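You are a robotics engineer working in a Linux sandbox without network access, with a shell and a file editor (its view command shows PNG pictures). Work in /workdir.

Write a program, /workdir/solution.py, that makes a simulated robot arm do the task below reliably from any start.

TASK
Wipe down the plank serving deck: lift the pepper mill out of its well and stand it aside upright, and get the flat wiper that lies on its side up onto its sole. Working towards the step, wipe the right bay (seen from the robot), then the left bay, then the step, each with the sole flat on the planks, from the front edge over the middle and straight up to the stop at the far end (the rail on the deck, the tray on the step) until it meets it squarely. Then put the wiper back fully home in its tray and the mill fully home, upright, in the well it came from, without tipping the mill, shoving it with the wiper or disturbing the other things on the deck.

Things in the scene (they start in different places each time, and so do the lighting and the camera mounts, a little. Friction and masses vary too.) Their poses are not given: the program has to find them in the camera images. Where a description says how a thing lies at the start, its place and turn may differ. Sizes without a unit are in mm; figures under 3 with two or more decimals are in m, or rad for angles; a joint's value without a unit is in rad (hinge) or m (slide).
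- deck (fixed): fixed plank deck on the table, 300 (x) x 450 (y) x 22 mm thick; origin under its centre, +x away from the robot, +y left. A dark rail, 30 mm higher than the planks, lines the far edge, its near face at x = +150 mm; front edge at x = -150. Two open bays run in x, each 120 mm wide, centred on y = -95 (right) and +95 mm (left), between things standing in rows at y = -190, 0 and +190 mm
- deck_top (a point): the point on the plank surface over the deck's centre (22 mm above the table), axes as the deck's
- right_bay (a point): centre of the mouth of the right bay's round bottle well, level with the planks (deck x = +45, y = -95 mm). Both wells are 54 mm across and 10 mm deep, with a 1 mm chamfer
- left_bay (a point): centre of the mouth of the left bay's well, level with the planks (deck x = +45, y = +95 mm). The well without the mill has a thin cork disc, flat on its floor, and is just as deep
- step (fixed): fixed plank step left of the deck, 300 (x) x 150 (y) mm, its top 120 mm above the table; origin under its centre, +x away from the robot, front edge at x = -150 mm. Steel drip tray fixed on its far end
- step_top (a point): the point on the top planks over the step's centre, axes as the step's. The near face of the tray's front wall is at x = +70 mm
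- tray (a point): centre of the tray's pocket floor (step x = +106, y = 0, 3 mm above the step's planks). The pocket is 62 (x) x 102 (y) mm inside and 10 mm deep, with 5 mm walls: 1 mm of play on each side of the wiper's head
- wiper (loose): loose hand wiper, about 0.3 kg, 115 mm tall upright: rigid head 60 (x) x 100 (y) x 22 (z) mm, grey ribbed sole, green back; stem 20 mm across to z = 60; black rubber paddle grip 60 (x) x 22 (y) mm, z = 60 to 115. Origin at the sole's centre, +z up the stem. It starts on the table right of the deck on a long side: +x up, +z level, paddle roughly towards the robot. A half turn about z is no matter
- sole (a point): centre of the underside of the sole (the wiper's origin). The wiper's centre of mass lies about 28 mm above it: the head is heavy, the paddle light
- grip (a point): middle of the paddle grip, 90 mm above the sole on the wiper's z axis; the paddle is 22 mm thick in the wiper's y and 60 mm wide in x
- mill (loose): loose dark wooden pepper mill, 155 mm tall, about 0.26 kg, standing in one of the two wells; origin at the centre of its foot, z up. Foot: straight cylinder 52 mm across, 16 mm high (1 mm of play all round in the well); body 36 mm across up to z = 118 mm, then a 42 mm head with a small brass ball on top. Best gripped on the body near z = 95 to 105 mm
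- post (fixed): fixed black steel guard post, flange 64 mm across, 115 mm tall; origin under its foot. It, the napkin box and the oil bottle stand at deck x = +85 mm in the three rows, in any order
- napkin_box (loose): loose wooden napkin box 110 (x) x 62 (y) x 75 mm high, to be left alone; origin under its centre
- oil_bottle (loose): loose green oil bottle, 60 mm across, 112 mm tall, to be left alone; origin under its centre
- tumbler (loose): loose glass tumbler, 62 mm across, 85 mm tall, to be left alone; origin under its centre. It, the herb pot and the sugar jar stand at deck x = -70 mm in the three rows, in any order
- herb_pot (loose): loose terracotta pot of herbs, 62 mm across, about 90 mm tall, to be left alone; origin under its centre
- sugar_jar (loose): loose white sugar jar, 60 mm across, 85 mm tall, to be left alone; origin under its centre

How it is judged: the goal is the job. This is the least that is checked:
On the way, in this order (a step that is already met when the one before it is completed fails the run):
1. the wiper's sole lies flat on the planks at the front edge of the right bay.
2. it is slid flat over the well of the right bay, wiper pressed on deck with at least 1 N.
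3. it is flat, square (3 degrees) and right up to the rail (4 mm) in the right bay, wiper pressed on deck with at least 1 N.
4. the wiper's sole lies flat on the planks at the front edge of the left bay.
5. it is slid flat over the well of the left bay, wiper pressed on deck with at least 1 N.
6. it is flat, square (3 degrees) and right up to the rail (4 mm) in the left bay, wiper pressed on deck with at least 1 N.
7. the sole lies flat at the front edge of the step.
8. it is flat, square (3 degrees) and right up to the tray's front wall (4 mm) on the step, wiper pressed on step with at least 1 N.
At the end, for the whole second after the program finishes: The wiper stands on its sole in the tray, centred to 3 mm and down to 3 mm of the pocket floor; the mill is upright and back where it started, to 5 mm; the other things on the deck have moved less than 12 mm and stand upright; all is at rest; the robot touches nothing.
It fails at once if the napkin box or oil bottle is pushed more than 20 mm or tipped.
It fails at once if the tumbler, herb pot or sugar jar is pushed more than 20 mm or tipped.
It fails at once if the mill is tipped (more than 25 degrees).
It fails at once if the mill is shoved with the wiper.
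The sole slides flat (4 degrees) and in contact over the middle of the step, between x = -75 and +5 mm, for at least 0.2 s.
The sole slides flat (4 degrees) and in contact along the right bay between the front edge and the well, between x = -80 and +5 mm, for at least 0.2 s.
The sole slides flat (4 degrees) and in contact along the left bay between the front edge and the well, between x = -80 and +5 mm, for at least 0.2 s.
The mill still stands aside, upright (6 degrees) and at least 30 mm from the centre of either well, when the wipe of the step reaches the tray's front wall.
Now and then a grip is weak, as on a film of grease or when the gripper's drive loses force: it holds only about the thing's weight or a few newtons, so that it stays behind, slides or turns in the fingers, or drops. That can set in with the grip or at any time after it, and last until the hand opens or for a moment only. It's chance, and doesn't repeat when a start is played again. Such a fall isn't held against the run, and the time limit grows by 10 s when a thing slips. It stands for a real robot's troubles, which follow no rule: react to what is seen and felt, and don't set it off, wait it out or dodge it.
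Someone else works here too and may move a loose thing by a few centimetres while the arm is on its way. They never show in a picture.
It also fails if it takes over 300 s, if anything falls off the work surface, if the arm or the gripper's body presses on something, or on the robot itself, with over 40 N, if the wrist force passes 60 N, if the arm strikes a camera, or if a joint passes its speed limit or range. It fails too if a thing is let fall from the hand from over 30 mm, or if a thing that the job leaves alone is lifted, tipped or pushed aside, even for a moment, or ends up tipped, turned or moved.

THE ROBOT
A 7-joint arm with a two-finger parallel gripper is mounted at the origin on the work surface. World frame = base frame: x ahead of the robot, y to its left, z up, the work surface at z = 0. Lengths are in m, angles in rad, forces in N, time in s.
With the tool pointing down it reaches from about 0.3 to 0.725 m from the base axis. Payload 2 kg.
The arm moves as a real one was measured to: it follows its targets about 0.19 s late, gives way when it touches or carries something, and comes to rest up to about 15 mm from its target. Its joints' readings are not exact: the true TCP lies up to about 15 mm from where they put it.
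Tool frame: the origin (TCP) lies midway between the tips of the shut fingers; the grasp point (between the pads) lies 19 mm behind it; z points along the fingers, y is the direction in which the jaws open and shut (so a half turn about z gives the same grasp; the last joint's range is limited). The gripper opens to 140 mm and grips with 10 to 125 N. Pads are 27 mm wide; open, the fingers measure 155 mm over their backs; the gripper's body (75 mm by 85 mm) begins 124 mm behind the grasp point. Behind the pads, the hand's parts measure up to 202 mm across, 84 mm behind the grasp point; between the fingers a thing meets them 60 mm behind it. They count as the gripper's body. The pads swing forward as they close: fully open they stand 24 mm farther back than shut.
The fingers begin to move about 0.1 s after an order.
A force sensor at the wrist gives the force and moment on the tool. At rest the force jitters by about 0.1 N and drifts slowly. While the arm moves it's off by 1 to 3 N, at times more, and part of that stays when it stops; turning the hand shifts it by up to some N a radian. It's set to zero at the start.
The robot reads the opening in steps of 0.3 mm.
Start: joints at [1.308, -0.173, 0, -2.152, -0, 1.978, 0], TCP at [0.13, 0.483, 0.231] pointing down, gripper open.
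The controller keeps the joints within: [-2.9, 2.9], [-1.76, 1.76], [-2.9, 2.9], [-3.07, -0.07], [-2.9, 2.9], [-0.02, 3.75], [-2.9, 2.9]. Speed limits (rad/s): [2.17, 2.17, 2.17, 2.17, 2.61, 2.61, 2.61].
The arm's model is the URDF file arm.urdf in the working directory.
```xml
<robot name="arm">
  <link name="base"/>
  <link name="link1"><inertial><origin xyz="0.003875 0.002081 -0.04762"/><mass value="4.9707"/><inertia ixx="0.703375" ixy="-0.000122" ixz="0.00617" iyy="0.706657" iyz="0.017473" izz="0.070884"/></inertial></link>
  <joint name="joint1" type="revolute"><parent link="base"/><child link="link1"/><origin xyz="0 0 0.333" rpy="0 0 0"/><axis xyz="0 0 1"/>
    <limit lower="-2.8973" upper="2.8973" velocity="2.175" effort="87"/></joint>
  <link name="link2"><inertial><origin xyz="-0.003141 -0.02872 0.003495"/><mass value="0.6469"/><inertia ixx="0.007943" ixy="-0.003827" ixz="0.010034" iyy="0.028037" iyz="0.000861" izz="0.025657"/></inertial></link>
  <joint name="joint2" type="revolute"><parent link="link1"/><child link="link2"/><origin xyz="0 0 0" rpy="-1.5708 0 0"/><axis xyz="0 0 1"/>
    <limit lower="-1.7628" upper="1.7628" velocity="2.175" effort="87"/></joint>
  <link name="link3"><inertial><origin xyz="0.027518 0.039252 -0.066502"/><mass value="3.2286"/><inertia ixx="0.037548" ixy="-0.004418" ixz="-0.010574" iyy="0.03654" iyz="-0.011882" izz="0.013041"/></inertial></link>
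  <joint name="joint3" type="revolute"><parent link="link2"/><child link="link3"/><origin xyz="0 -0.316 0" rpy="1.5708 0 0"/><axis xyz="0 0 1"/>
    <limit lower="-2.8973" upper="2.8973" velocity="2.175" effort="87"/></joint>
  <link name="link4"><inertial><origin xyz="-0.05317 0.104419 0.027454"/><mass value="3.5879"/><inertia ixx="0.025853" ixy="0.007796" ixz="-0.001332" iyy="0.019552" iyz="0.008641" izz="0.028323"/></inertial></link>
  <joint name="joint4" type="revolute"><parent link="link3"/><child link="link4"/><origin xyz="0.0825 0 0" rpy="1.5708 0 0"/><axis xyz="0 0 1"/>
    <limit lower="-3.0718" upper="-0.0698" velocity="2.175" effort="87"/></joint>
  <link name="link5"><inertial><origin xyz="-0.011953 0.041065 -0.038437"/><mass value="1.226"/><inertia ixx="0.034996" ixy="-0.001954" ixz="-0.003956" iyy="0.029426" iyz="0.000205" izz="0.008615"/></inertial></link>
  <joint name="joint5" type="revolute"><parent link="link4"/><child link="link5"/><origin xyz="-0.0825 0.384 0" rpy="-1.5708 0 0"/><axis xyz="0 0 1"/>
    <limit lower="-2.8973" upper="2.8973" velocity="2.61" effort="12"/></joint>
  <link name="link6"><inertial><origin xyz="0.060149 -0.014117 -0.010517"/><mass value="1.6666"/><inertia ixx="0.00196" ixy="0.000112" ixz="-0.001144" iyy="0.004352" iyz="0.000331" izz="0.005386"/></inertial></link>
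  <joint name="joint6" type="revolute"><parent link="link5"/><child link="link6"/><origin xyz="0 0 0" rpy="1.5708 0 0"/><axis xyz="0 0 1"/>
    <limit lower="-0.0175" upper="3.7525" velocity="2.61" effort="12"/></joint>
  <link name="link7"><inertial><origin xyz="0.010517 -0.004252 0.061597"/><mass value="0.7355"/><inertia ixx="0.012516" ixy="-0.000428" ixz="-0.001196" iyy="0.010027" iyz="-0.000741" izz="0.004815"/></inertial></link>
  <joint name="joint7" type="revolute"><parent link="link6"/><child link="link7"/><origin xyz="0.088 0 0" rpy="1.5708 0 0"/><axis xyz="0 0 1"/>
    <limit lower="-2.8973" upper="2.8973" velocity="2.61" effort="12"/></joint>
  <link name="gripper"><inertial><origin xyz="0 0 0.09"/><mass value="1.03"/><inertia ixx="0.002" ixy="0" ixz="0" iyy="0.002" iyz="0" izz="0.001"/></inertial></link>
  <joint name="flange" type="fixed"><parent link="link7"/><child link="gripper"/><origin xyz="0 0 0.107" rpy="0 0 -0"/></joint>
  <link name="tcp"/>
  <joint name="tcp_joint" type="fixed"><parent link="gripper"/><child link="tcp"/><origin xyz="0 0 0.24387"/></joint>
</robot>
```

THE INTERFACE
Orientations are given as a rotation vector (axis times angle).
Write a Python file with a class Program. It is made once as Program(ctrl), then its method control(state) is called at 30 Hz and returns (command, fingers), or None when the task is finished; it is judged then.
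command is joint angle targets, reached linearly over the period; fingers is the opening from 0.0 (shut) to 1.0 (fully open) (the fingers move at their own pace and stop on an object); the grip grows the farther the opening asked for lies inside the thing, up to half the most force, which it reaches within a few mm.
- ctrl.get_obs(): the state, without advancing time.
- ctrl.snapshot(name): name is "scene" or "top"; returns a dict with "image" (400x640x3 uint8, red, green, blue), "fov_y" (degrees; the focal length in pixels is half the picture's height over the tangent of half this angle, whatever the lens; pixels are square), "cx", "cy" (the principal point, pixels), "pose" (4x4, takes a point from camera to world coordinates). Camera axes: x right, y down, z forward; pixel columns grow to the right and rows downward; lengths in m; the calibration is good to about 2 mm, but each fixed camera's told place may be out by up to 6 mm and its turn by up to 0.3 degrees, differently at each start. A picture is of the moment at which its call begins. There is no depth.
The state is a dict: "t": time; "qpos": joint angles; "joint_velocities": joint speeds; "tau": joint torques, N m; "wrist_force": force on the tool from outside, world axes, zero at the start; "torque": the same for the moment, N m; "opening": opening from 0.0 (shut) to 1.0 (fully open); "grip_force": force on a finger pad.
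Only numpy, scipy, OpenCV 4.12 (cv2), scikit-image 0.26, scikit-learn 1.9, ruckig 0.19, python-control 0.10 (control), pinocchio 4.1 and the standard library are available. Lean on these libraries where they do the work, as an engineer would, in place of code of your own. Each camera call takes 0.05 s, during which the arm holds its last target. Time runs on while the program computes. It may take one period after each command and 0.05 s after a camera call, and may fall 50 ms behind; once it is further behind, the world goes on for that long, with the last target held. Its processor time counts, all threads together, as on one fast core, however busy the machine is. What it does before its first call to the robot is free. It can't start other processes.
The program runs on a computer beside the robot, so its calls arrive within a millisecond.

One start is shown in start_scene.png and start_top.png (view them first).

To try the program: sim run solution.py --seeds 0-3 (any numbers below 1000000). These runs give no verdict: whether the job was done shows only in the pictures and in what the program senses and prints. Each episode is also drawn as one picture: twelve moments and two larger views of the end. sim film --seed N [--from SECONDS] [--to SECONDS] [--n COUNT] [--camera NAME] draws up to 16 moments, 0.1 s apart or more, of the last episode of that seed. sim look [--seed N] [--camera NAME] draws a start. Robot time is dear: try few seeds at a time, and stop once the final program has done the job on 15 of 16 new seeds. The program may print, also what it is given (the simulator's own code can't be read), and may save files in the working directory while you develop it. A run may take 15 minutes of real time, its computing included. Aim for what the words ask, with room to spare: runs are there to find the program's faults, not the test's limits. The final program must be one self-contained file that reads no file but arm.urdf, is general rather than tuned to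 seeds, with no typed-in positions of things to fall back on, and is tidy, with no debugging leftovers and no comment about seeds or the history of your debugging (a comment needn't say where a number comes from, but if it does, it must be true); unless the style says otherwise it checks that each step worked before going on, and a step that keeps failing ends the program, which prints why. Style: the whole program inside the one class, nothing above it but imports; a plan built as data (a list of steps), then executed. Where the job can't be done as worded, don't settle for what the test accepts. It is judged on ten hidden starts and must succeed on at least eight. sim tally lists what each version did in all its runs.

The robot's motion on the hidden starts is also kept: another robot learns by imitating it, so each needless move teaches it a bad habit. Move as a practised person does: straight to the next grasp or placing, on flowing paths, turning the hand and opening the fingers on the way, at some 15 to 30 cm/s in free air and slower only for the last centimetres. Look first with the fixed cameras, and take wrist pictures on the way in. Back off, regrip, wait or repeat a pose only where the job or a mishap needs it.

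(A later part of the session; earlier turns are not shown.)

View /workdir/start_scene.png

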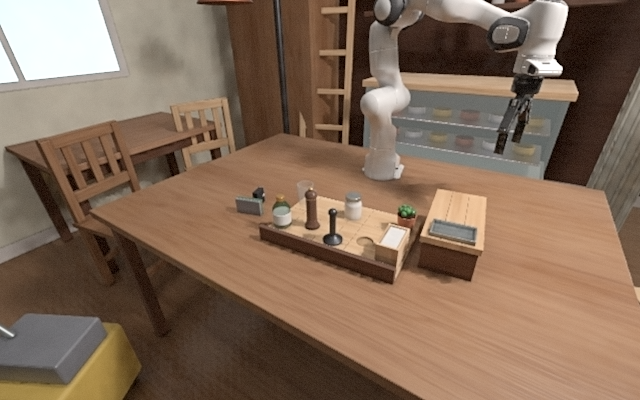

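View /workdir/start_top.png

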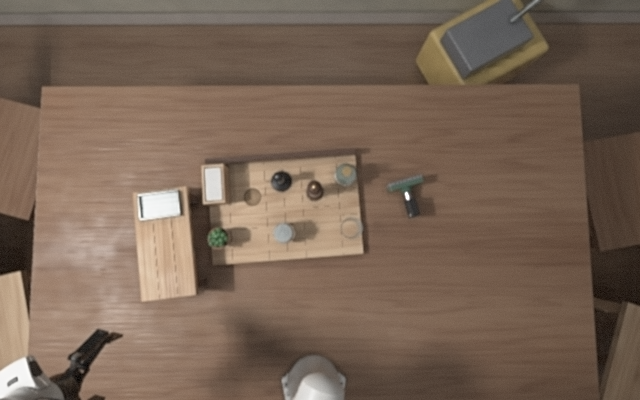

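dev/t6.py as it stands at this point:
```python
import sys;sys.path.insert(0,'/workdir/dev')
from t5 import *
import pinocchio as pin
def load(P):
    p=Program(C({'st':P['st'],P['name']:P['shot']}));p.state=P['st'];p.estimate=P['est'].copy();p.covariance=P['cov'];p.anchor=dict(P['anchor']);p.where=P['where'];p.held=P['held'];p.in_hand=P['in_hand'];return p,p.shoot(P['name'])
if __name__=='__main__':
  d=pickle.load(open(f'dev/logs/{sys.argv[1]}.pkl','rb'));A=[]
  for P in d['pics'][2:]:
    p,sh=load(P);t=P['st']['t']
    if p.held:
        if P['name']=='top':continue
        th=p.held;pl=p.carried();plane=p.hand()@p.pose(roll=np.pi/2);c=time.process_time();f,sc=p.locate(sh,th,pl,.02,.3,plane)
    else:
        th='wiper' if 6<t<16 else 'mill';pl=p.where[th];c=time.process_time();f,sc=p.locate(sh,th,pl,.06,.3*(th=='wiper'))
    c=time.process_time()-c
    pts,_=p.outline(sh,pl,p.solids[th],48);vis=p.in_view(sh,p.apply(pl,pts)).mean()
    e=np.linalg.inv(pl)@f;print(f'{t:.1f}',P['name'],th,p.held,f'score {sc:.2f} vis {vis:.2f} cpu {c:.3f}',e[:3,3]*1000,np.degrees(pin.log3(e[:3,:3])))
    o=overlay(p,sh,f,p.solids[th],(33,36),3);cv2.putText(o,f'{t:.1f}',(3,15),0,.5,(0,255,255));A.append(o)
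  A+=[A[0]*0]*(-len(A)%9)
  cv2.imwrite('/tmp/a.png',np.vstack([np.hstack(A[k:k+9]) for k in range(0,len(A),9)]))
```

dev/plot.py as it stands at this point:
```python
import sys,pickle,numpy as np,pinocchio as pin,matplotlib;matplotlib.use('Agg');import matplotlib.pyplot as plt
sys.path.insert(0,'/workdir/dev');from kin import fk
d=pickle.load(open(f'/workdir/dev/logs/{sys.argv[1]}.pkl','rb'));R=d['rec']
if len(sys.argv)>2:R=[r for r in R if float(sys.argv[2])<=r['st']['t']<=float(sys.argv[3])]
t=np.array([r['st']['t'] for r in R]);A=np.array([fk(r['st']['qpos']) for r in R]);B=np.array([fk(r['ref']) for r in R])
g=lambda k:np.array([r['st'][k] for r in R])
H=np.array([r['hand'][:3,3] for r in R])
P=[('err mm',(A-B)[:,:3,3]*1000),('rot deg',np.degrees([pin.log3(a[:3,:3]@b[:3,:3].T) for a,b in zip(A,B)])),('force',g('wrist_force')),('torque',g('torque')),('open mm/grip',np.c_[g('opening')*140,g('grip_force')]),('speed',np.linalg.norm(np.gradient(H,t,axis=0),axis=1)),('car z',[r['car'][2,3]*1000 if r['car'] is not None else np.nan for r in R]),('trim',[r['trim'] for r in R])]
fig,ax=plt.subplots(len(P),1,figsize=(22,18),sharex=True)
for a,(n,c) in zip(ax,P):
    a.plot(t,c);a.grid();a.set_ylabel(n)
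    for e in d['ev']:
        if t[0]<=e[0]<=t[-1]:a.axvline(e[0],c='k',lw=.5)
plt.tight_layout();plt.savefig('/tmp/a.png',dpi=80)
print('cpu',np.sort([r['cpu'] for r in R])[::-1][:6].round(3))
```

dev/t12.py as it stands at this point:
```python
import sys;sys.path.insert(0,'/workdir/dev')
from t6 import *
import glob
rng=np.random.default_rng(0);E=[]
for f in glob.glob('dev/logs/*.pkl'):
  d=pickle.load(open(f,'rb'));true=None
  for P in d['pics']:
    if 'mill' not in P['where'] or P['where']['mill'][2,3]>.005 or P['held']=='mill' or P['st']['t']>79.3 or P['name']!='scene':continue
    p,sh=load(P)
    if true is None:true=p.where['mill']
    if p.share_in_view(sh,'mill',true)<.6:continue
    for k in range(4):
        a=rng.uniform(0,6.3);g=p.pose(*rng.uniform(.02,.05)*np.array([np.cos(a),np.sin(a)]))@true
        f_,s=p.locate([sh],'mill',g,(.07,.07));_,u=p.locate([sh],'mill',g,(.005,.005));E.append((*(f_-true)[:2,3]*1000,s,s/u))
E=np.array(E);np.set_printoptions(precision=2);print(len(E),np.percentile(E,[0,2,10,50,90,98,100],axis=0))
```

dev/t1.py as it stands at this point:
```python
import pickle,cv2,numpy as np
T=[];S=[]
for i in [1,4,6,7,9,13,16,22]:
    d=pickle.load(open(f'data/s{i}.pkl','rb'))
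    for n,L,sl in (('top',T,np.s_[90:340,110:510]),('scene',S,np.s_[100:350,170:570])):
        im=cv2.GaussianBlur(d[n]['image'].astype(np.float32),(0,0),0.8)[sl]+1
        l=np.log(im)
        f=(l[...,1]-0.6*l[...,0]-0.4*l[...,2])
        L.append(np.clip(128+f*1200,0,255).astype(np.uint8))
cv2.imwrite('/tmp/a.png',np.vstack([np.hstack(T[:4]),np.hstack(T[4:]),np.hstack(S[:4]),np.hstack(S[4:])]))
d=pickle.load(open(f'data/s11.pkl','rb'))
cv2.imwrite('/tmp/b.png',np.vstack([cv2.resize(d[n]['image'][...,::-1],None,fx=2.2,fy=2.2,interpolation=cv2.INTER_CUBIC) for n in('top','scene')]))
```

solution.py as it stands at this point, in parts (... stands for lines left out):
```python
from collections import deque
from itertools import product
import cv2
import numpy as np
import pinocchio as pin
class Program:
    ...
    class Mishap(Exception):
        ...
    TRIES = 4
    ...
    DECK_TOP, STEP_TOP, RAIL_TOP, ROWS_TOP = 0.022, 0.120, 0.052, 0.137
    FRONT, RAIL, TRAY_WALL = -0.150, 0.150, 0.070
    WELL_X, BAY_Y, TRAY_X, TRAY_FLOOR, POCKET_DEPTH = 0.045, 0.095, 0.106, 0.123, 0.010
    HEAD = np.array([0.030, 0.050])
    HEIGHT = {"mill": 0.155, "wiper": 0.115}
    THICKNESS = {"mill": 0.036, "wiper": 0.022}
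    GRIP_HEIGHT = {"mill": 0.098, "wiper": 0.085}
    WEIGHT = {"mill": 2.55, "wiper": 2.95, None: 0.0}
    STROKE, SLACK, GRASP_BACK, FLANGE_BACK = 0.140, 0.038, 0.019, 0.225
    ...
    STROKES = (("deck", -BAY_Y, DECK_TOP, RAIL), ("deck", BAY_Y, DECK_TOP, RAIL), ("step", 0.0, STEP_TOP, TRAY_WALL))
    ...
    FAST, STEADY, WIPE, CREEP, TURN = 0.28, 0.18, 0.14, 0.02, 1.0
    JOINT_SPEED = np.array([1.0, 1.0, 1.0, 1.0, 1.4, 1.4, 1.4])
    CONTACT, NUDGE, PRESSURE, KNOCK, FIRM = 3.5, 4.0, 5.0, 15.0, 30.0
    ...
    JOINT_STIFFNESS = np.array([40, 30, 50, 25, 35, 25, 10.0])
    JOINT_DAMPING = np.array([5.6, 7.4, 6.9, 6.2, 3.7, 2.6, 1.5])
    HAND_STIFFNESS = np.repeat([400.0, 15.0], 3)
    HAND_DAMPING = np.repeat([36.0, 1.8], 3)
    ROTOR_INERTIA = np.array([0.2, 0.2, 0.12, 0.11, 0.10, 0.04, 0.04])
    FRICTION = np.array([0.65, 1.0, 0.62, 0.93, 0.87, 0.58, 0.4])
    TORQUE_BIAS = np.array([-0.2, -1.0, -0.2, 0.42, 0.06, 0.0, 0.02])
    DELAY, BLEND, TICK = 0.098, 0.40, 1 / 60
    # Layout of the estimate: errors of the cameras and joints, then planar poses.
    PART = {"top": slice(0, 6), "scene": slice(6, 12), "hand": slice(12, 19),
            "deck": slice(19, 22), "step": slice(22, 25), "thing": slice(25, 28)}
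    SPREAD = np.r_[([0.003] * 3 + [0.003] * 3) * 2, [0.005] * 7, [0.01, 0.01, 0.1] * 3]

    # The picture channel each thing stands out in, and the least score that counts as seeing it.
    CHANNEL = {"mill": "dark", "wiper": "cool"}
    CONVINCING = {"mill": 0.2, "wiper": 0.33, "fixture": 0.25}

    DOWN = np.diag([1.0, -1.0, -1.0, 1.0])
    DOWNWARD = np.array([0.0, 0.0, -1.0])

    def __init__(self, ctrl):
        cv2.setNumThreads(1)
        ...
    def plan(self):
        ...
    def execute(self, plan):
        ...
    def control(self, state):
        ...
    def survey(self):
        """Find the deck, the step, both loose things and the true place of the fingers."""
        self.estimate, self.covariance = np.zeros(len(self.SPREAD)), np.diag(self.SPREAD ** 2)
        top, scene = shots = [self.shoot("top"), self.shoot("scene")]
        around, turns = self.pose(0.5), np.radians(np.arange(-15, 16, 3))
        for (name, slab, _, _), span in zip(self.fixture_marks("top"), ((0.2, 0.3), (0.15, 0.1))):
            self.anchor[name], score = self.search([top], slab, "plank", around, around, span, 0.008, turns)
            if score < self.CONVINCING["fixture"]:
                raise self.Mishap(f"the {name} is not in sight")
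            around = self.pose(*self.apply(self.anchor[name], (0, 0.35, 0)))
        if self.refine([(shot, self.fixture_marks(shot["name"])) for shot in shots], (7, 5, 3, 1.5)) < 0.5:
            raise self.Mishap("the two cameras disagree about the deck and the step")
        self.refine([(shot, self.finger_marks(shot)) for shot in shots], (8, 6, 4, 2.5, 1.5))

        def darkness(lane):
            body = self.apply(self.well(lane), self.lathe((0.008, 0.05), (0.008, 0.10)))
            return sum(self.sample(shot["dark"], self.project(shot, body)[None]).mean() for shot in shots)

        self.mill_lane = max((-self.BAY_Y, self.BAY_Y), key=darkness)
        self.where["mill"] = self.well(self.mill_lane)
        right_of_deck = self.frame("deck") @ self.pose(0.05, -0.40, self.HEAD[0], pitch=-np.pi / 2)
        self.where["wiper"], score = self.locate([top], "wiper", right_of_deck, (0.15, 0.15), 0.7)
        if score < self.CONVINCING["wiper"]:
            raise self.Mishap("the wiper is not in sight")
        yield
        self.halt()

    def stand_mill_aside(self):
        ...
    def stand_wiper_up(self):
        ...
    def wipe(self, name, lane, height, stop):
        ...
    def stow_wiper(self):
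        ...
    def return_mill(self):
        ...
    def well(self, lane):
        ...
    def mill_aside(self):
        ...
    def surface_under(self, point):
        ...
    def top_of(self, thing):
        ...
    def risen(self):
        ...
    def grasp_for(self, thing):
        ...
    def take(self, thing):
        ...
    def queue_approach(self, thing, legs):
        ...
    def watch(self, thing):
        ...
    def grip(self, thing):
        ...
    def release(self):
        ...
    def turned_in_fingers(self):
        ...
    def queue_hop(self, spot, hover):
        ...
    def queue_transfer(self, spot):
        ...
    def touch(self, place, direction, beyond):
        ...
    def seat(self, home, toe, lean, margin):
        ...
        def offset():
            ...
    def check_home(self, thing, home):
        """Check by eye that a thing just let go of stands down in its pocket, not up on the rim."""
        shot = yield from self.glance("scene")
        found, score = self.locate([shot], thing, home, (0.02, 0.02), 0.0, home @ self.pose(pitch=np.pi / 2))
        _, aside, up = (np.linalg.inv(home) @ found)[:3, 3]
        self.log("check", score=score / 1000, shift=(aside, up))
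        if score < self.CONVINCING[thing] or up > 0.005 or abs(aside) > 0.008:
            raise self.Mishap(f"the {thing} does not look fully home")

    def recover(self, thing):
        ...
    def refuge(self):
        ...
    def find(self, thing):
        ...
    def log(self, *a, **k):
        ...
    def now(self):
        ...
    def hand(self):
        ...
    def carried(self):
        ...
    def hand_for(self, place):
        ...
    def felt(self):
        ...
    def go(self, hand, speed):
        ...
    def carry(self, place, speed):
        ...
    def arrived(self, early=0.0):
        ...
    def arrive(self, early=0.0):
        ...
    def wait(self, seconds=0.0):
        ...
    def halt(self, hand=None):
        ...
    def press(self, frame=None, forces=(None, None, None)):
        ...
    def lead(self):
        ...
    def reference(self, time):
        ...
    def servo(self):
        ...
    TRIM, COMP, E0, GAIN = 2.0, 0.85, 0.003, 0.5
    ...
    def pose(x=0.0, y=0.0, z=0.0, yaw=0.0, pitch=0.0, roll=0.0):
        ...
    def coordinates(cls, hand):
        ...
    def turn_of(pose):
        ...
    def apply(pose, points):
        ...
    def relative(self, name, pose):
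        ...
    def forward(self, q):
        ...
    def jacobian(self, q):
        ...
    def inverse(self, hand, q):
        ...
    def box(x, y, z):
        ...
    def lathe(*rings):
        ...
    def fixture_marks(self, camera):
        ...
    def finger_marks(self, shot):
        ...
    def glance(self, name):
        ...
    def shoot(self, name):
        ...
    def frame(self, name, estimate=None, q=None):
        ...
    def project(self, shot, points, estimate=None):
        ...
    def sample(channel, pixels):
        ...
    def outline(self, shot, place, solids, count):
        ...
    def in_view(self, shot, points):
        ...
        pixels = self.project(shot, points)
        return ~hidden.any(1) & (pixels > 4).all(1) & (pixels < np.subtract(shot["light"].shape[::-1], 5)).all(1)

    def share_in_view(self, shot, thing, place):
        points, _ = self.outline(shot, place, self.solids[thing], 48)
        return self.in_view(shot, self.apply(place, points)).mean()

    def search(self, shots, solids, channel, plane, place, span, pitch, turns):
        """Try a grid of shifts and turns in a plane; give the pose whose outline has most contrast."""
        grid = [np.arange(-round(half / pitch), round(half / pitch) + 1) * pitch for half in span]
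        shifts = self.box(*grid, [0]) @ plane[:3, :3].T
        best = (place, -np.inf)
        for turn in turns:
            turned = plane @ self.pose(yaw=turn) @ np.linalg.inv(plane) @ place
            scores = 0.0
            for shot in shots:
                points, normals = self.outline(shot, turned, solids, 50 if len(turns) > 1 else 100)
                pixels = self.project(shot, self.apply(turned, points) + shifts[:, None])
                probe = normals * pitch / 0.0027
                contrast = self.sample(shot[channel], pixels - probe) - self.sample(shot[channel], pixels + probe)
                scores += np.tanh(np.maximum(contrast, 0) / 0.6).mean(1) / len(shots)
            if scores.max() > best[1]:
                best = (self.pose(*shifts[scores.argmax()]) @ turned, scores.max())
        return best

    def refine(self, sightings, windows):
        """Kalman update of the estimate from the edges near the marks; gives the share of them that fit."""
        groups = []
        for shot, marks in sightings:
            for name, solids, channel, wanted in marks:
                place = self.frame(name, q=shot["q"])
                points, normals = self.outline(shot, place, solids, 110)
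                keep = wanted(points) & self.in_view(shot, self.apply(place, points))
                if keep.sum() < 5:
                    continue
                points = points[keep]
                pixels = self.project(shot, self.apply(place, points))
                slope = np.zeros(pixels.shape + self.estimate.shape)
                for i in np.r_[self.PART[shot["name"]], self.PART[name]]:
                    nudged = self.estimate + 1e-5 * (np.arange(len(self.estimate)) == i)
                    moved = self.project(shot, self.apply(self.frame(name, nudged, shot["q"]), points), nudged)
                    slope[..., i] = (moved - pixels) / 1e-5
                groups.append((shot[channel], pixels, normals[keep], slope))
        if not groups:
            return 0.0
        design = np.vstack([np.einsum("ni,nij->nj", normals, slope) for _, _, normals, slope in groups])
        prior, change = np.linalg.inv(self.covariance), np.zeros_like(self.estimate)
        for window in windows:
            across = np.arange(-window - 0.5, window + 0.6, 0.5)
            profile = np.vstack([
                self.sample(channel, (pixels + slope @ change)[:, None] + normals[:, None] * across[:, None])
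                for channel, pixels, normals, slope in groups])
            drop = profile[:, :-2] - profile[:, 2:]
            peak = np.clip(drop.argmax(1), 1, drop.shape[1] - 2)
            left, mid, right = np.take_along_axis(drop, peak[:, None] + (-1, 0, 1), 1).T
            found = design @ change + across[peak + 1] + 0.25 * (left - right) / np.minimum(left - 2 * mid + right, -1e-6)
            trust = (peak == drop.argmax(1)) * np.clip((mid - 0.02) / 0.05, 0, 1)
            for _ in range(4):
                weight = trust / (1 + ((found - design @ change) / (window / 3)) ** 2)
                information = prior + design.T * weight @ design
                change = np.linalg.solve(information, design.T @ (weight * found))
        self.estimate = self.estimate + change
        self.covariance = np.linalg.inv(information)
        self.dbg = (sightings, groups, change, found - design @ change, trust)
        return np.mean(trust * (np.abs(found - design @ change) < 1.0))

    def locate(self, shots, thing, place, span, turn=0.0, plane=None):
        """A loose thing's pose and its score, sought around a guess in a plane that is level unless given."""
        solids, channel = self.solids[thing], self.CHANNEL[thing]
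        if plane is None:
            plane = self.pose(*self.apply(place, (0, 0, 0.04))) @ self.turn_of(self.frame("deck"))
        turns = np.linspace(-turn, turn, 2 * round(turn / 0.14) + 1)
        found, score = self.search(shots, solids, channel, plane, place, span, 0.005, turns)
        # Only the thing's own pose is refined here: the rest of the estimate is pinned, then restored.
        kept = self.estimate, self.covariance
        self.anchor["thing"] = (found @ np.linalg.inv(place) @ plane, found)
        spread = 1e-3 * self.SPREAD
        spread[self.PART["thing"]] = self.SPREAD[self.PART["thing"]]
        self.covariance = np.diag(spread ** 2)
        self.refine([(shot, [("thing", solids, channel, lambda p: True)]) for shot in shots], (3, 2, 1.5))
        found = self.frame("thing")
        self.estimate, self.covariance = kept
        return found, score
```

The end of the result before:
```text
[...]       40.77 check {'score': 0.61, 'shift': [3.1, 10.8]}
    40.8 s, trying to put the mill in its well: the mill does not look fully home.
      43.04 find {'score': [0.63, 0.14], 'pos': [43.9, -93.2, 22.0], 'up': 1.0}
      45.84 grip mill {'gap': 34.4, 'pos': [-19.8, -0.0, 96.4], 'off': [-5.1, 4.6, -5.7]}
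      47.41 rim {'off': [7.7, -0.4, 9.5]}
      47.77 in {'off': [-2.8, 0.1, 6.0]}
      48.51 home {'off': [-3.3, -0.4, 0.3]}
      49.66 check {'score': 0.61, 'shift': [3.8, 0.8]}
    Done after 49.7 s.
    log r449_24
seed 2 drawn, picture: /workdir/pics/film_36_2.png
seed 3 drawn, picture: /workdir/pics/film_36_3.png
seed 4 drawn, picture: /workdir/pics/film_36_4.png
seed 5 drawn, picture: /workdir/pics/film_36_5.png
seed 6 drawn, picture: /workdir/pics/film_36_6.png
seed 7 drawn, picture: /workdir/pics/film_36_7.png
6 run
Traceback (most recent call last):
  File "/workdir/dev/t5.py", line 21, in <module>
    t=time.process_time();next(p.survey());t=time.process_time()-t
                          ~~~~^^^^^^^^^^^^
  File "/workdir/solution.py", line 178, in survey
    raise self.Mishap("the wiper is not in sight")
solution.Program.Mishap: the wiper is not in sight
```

```bash
cd /workdir; python - <<'E'
t=open('solution.py').read()
def rep(a,b):
    global t
    assert a in t,a
    t=t.replace(a,b)
rep('"wiper": 0.33','"wiper": 0.22')
rep('''    def locate(self, shots, thing, place, span, turn=0.0, plane=None):
        """A loose thing's pose and its score, sought around a guess in a plane that is level unless given."""
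        solids, channel = self.solids[thing], self.CHANNEL[thing]
''','''    def locate(self, shots, thing, place, span, turn=0.0, plane=None, above=0.0):
        """A loose thing's pose and its score, sought around a guess in a plane that is level unless given.

        Only the part of its outline above the given height on the thing counts.
        """
        mark = ("thing", self.solids[thing], self.CHANNEL[thing], lambda p: p[:, 2] >= above)
''')
rep('self.search(shots, solids, channel, plane, place, span, 0.005, turns)','self.search(shots, mark, plane, place, span, 0.005, turns)')
rep('[("thing", solids, channel, lambda p: True)]','[mark]')
rep('def search(self, shots, solids, channel, plane','def search(self, shots, mark, plane')
rep('        grid = [np.arange','        _, solids, channel, wanted = mark\n        grid = [np.arange')
rep('''                pixels = self.project(shot, self.apply(turned, points) + shifts[:, None])
                probe = normals * pitch''','''                keep = wanted(points)
                pixels = self.project(shot, self.apply(turned, points[keep]) + shifts[:, None])
                probe = normals[keep] * pitch''')
rep('self.search([top], slab, "plank", around, around, span, 0.008, turns)','self.search([top], (name, slab, "plank", lambda p: p[:, 2] >= 0), around, around, span, 0.008, turns)')
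rep('0.0, home @ self.pose(pitch=np.pi / 2))','0.0, home @ self.pose(pitch=np.pi / 2), 0.018)')
open('solution.py','w').write(t)
E
cat > dev/t13.py <<'E'
import sys;sys.path.insert(0,'/workdir/dev')
from t6 import *
import glob
A=[]
for f in sorted(glob.glob('dev/logs/*.pkl')):
  d=pickle.load(open(f,'rb'));seen=set()
  for P in d['pics']:
    if P['name']!='scene' or P['held'] or P['st']['t']<20:continue
    p,sh=load(P)
    for th,home in (('mill',p.where['mill']),('wiper',p.frame('step')@p.pose(.106,0,.123))):
      if th=='mill':
        if abs(home[2,3]-.012)>.004:continue
        home=p.well(np.sign(p.relative('deck',home)[1,3])*.095)
      elif np.linalg.norm((p.where[th]-home)[:3,3])>.005:continue
      if th in seen:continue
      seen.add(th);r=[]
      for dz in (0,-.01):
        h=p.pose(z=dz)@home;g,s=p.locate([sh],th,h,(.02,.02),0,h@p.pose(pitch=np.pi/2),.018);r+=[round(float(s),2),((np.linalg.inv(h)@g)[1:3,3]*1000).round(1)]
      print(f,th,*r);A.append(overlay(p,sh,g,p.solids[th],(30,36),3))
A+=[A[0]*0]*(-len(A)%10)
cv2.imwrite('/tmp/b.png',np.vstack([np.hstack(A[k:k+10]) for k in range(0,len(A),10)]))
E
python dev/t13.py; python dev/t5.py | cut -c1-60|tail -6;python dev/plot.py r549_-43
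```

View /tmp/a.png

View /tmp/b.png

```text
dev/logs/r439_-82.pkl wiper 0.39 [2.2 0.8] 0.39 [ 2.2 10.8]
dev/logs/r439_-82.pkl mill 0.74 [ 1.1 -2.8] 0.74 [1.1 7.2]
dev/logs/r449_24.pkl wiper 0.45 [ 0.4 -0.8] 0.46 [0.4 9.2]
dev/logs/r449_24.pkl mill 0.77 [ 4.  -2.6] 0.77 [4.  7.4]
dev/logs/r483_103.pkl wiper 0.65 [ 0.2 -0.6] 0.65 [0.2 9.4]
dev/logs/r483_103.pkl mill 0.56 [-1.9 -4.1] 0.56 [-1.9  5.9]
dev/logs/r501_-30.pkl wiper 0.51 [ 2.4 -1.1] 0.51 [2.5 8.8]
dev/logs/r501_-30.pkl mill 0.75 [ 1.6 -3.5] 0.75 [1.6 6.5]
dev/logs/r501_-31.pkl mill 0.74 [ 0.8 -4.1] 0.75 [0.8 5.9]
dev/logs/r509_-50.pkl wiper 0.42 [ 2.9 -0.2] 0.43 [2.9 9.8]
dev/logs/r509_-50.pkl mill 0.69 [ 0.4 -3.9] 0.7 [0.4 6.1]
dev/logs/r509_-51.pkl wiper 0.45 [ 1.8 -0.5] 0.46 [1.8 9.5]
dev/logs/r511_81.pkl wiper 0.52 [ 0.9 -0.1] 0.53 [0.9 9.9]
dev/logs/r511_81.pkl mill 0.69 [ 0.4 -3.6] 0.69 [0.4 6.4]
dev/logs/r532_25.pkl wiper 0.6 [ 2.7 -0.3] 0.6 [2.7 9.7]
dev/logs/r532_25.pkl mill 0.68 [ 5. -4.] 0.68 [5. 6.]
dev/logs/r533_25.pkl wiper 0.58 [ 1.7 -1.4] 0.58 [1.7 8.6]
dev/logs/r549_-43.pkl wiper 0.42 [4.  0.9] 0.42 [ 4.  10.9]
dev/logs/r549_-43.pkl mill 0.58 [ 2.5 -2.2] 0.58 [2.5 7.8]
18 0.26 [0.62, 0.65, 0.87, 0.95, 0.46, 0.78] [-4.  -0.9 -4.3
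19 0.26 [0.68, 0.63, 0.88, 0.88, 0.32, 0.65] [-5.8 -2.7 -5.5
20 0.24 [0.54, 0.46, 0.85, 0.9, 0.45, 0.73] [-4.1 -1.3 -4.5]
21 0.25 [0.51, 0.47, 0.85, 0.9, 0.48, 0.86] [-4.6 -1.2 -5. ]
22 0.25 [0.69, 0.75, 0.76, 0.9, 0.42, 0.88] [-6.  -1.3 -4.2]
23 0.25 [0.62, 0.58, 0.88, 0.93, 0.44, 0.76] [-4.9 -1.4 -4. 
cpu [0.303 0.031 0.031 0.028 0.028 0.027]
```

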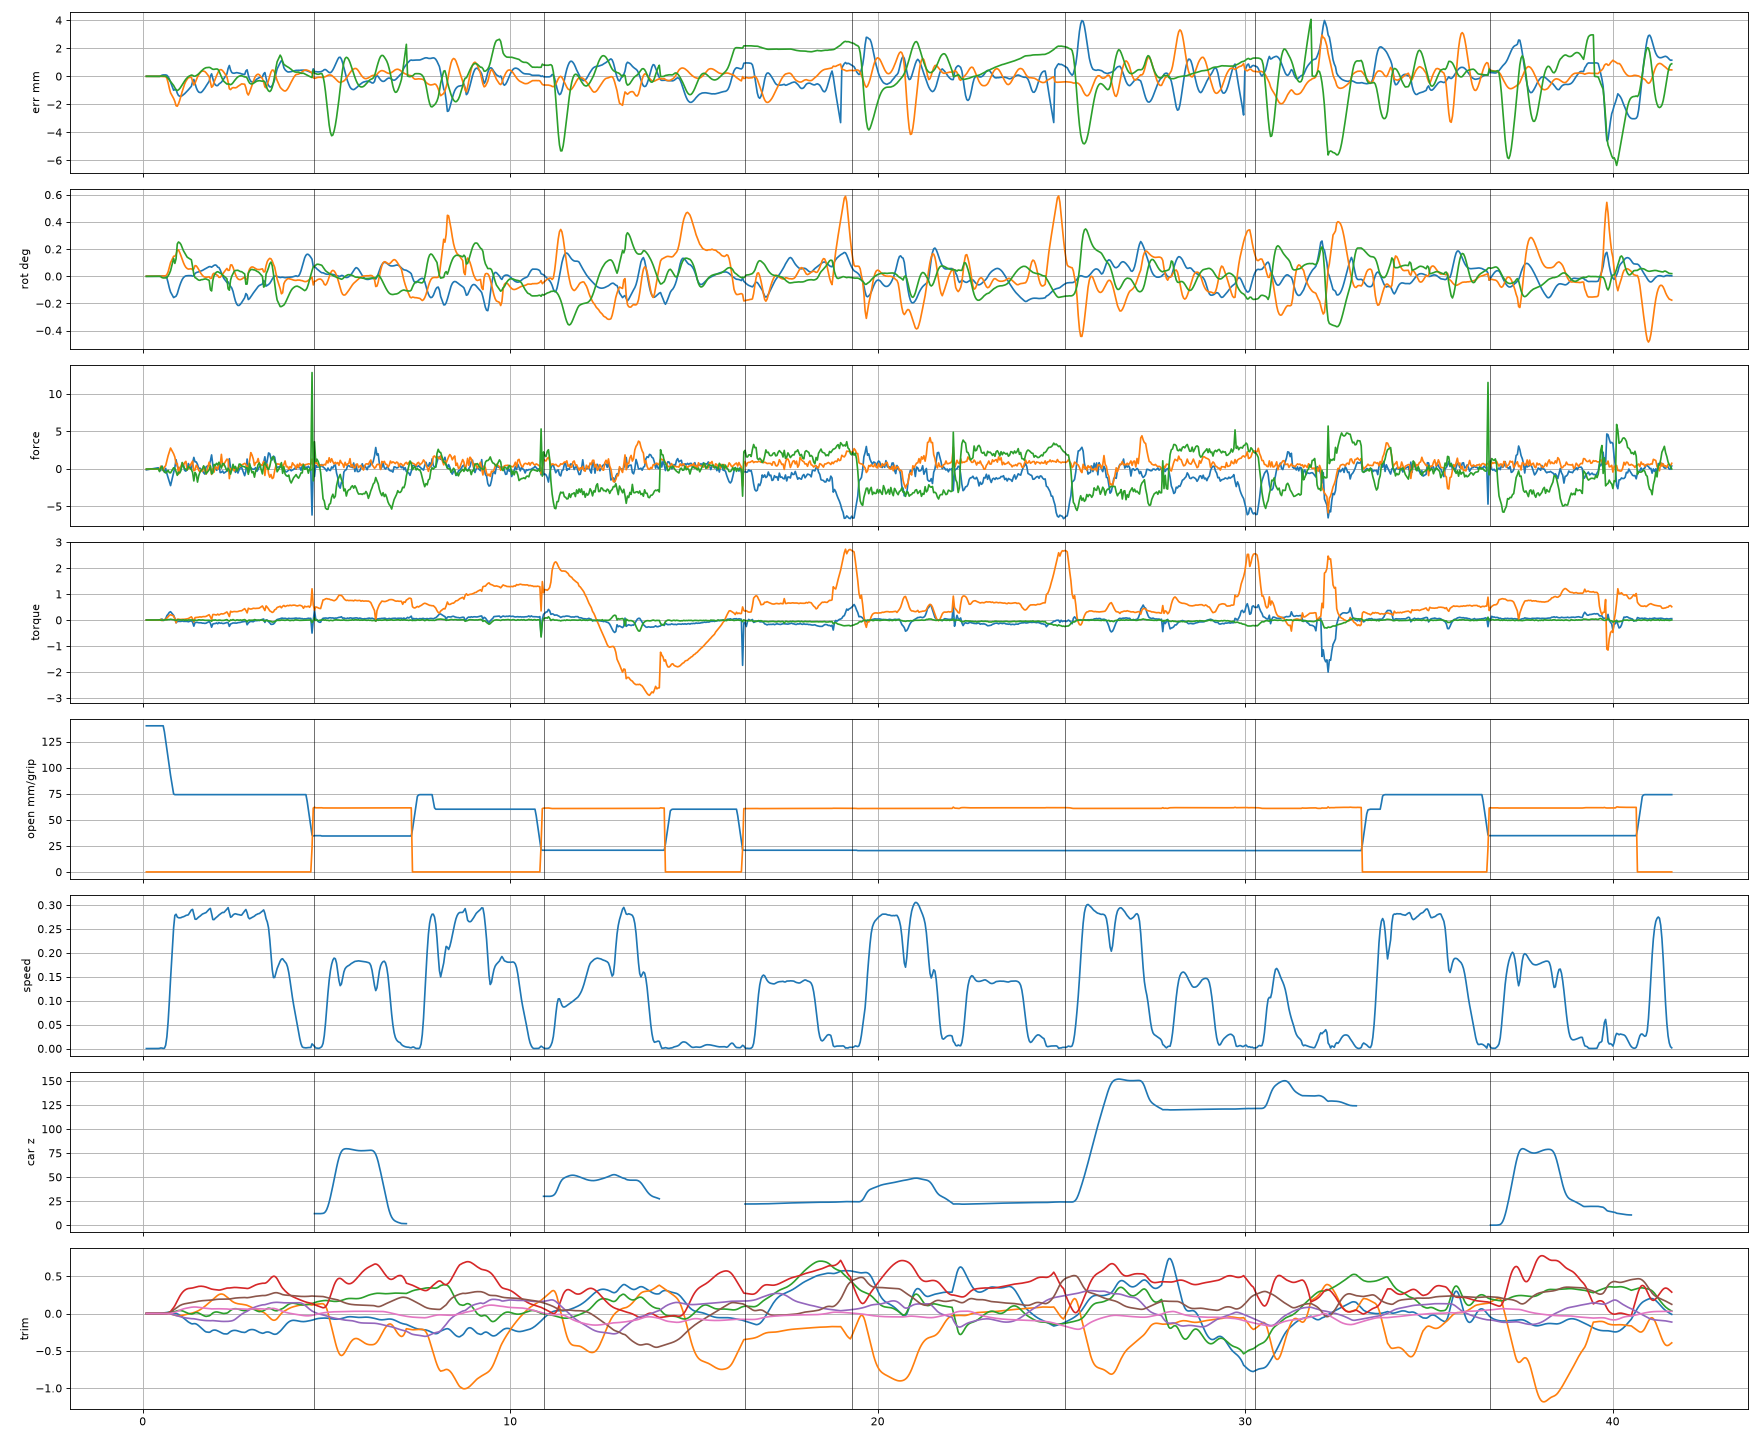

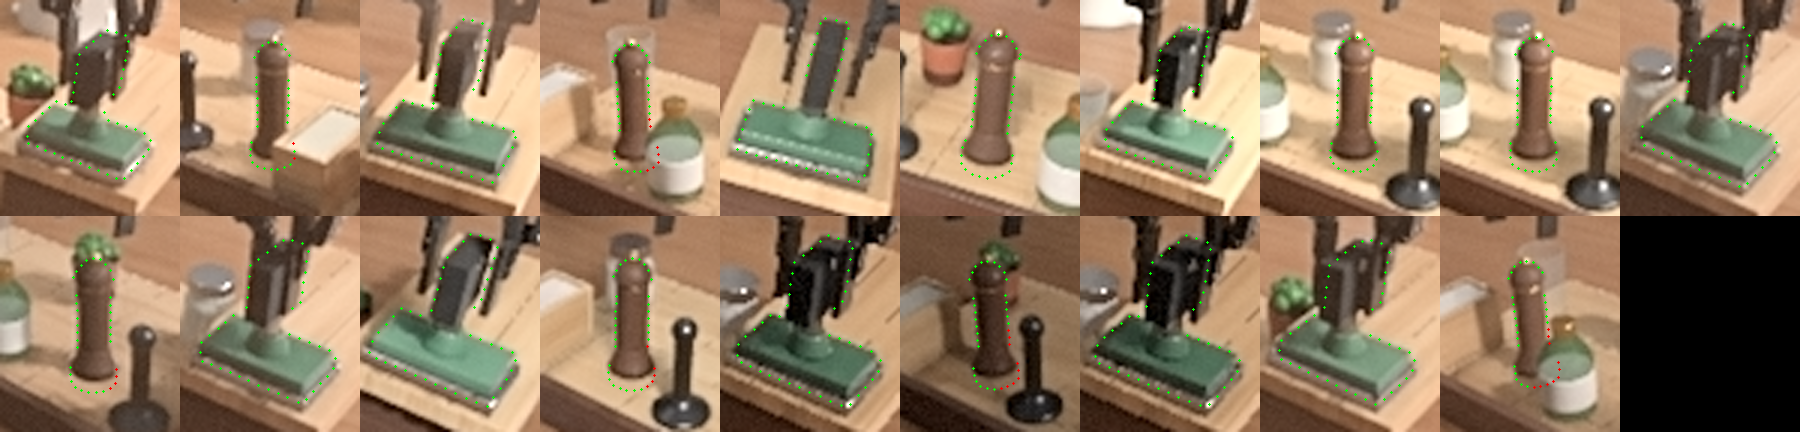

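```bash
cd /workdir; python dev/plot.py r549_-43 10 17; sim film --seed 4 --from 10.6 --to 16.4 --n 12
```

View /tmp/a.png

```text
cpu [0.031 0.001 0.001 0.001 0.001 0.001]
picture: /workdir/pics/part_2_4.png
```

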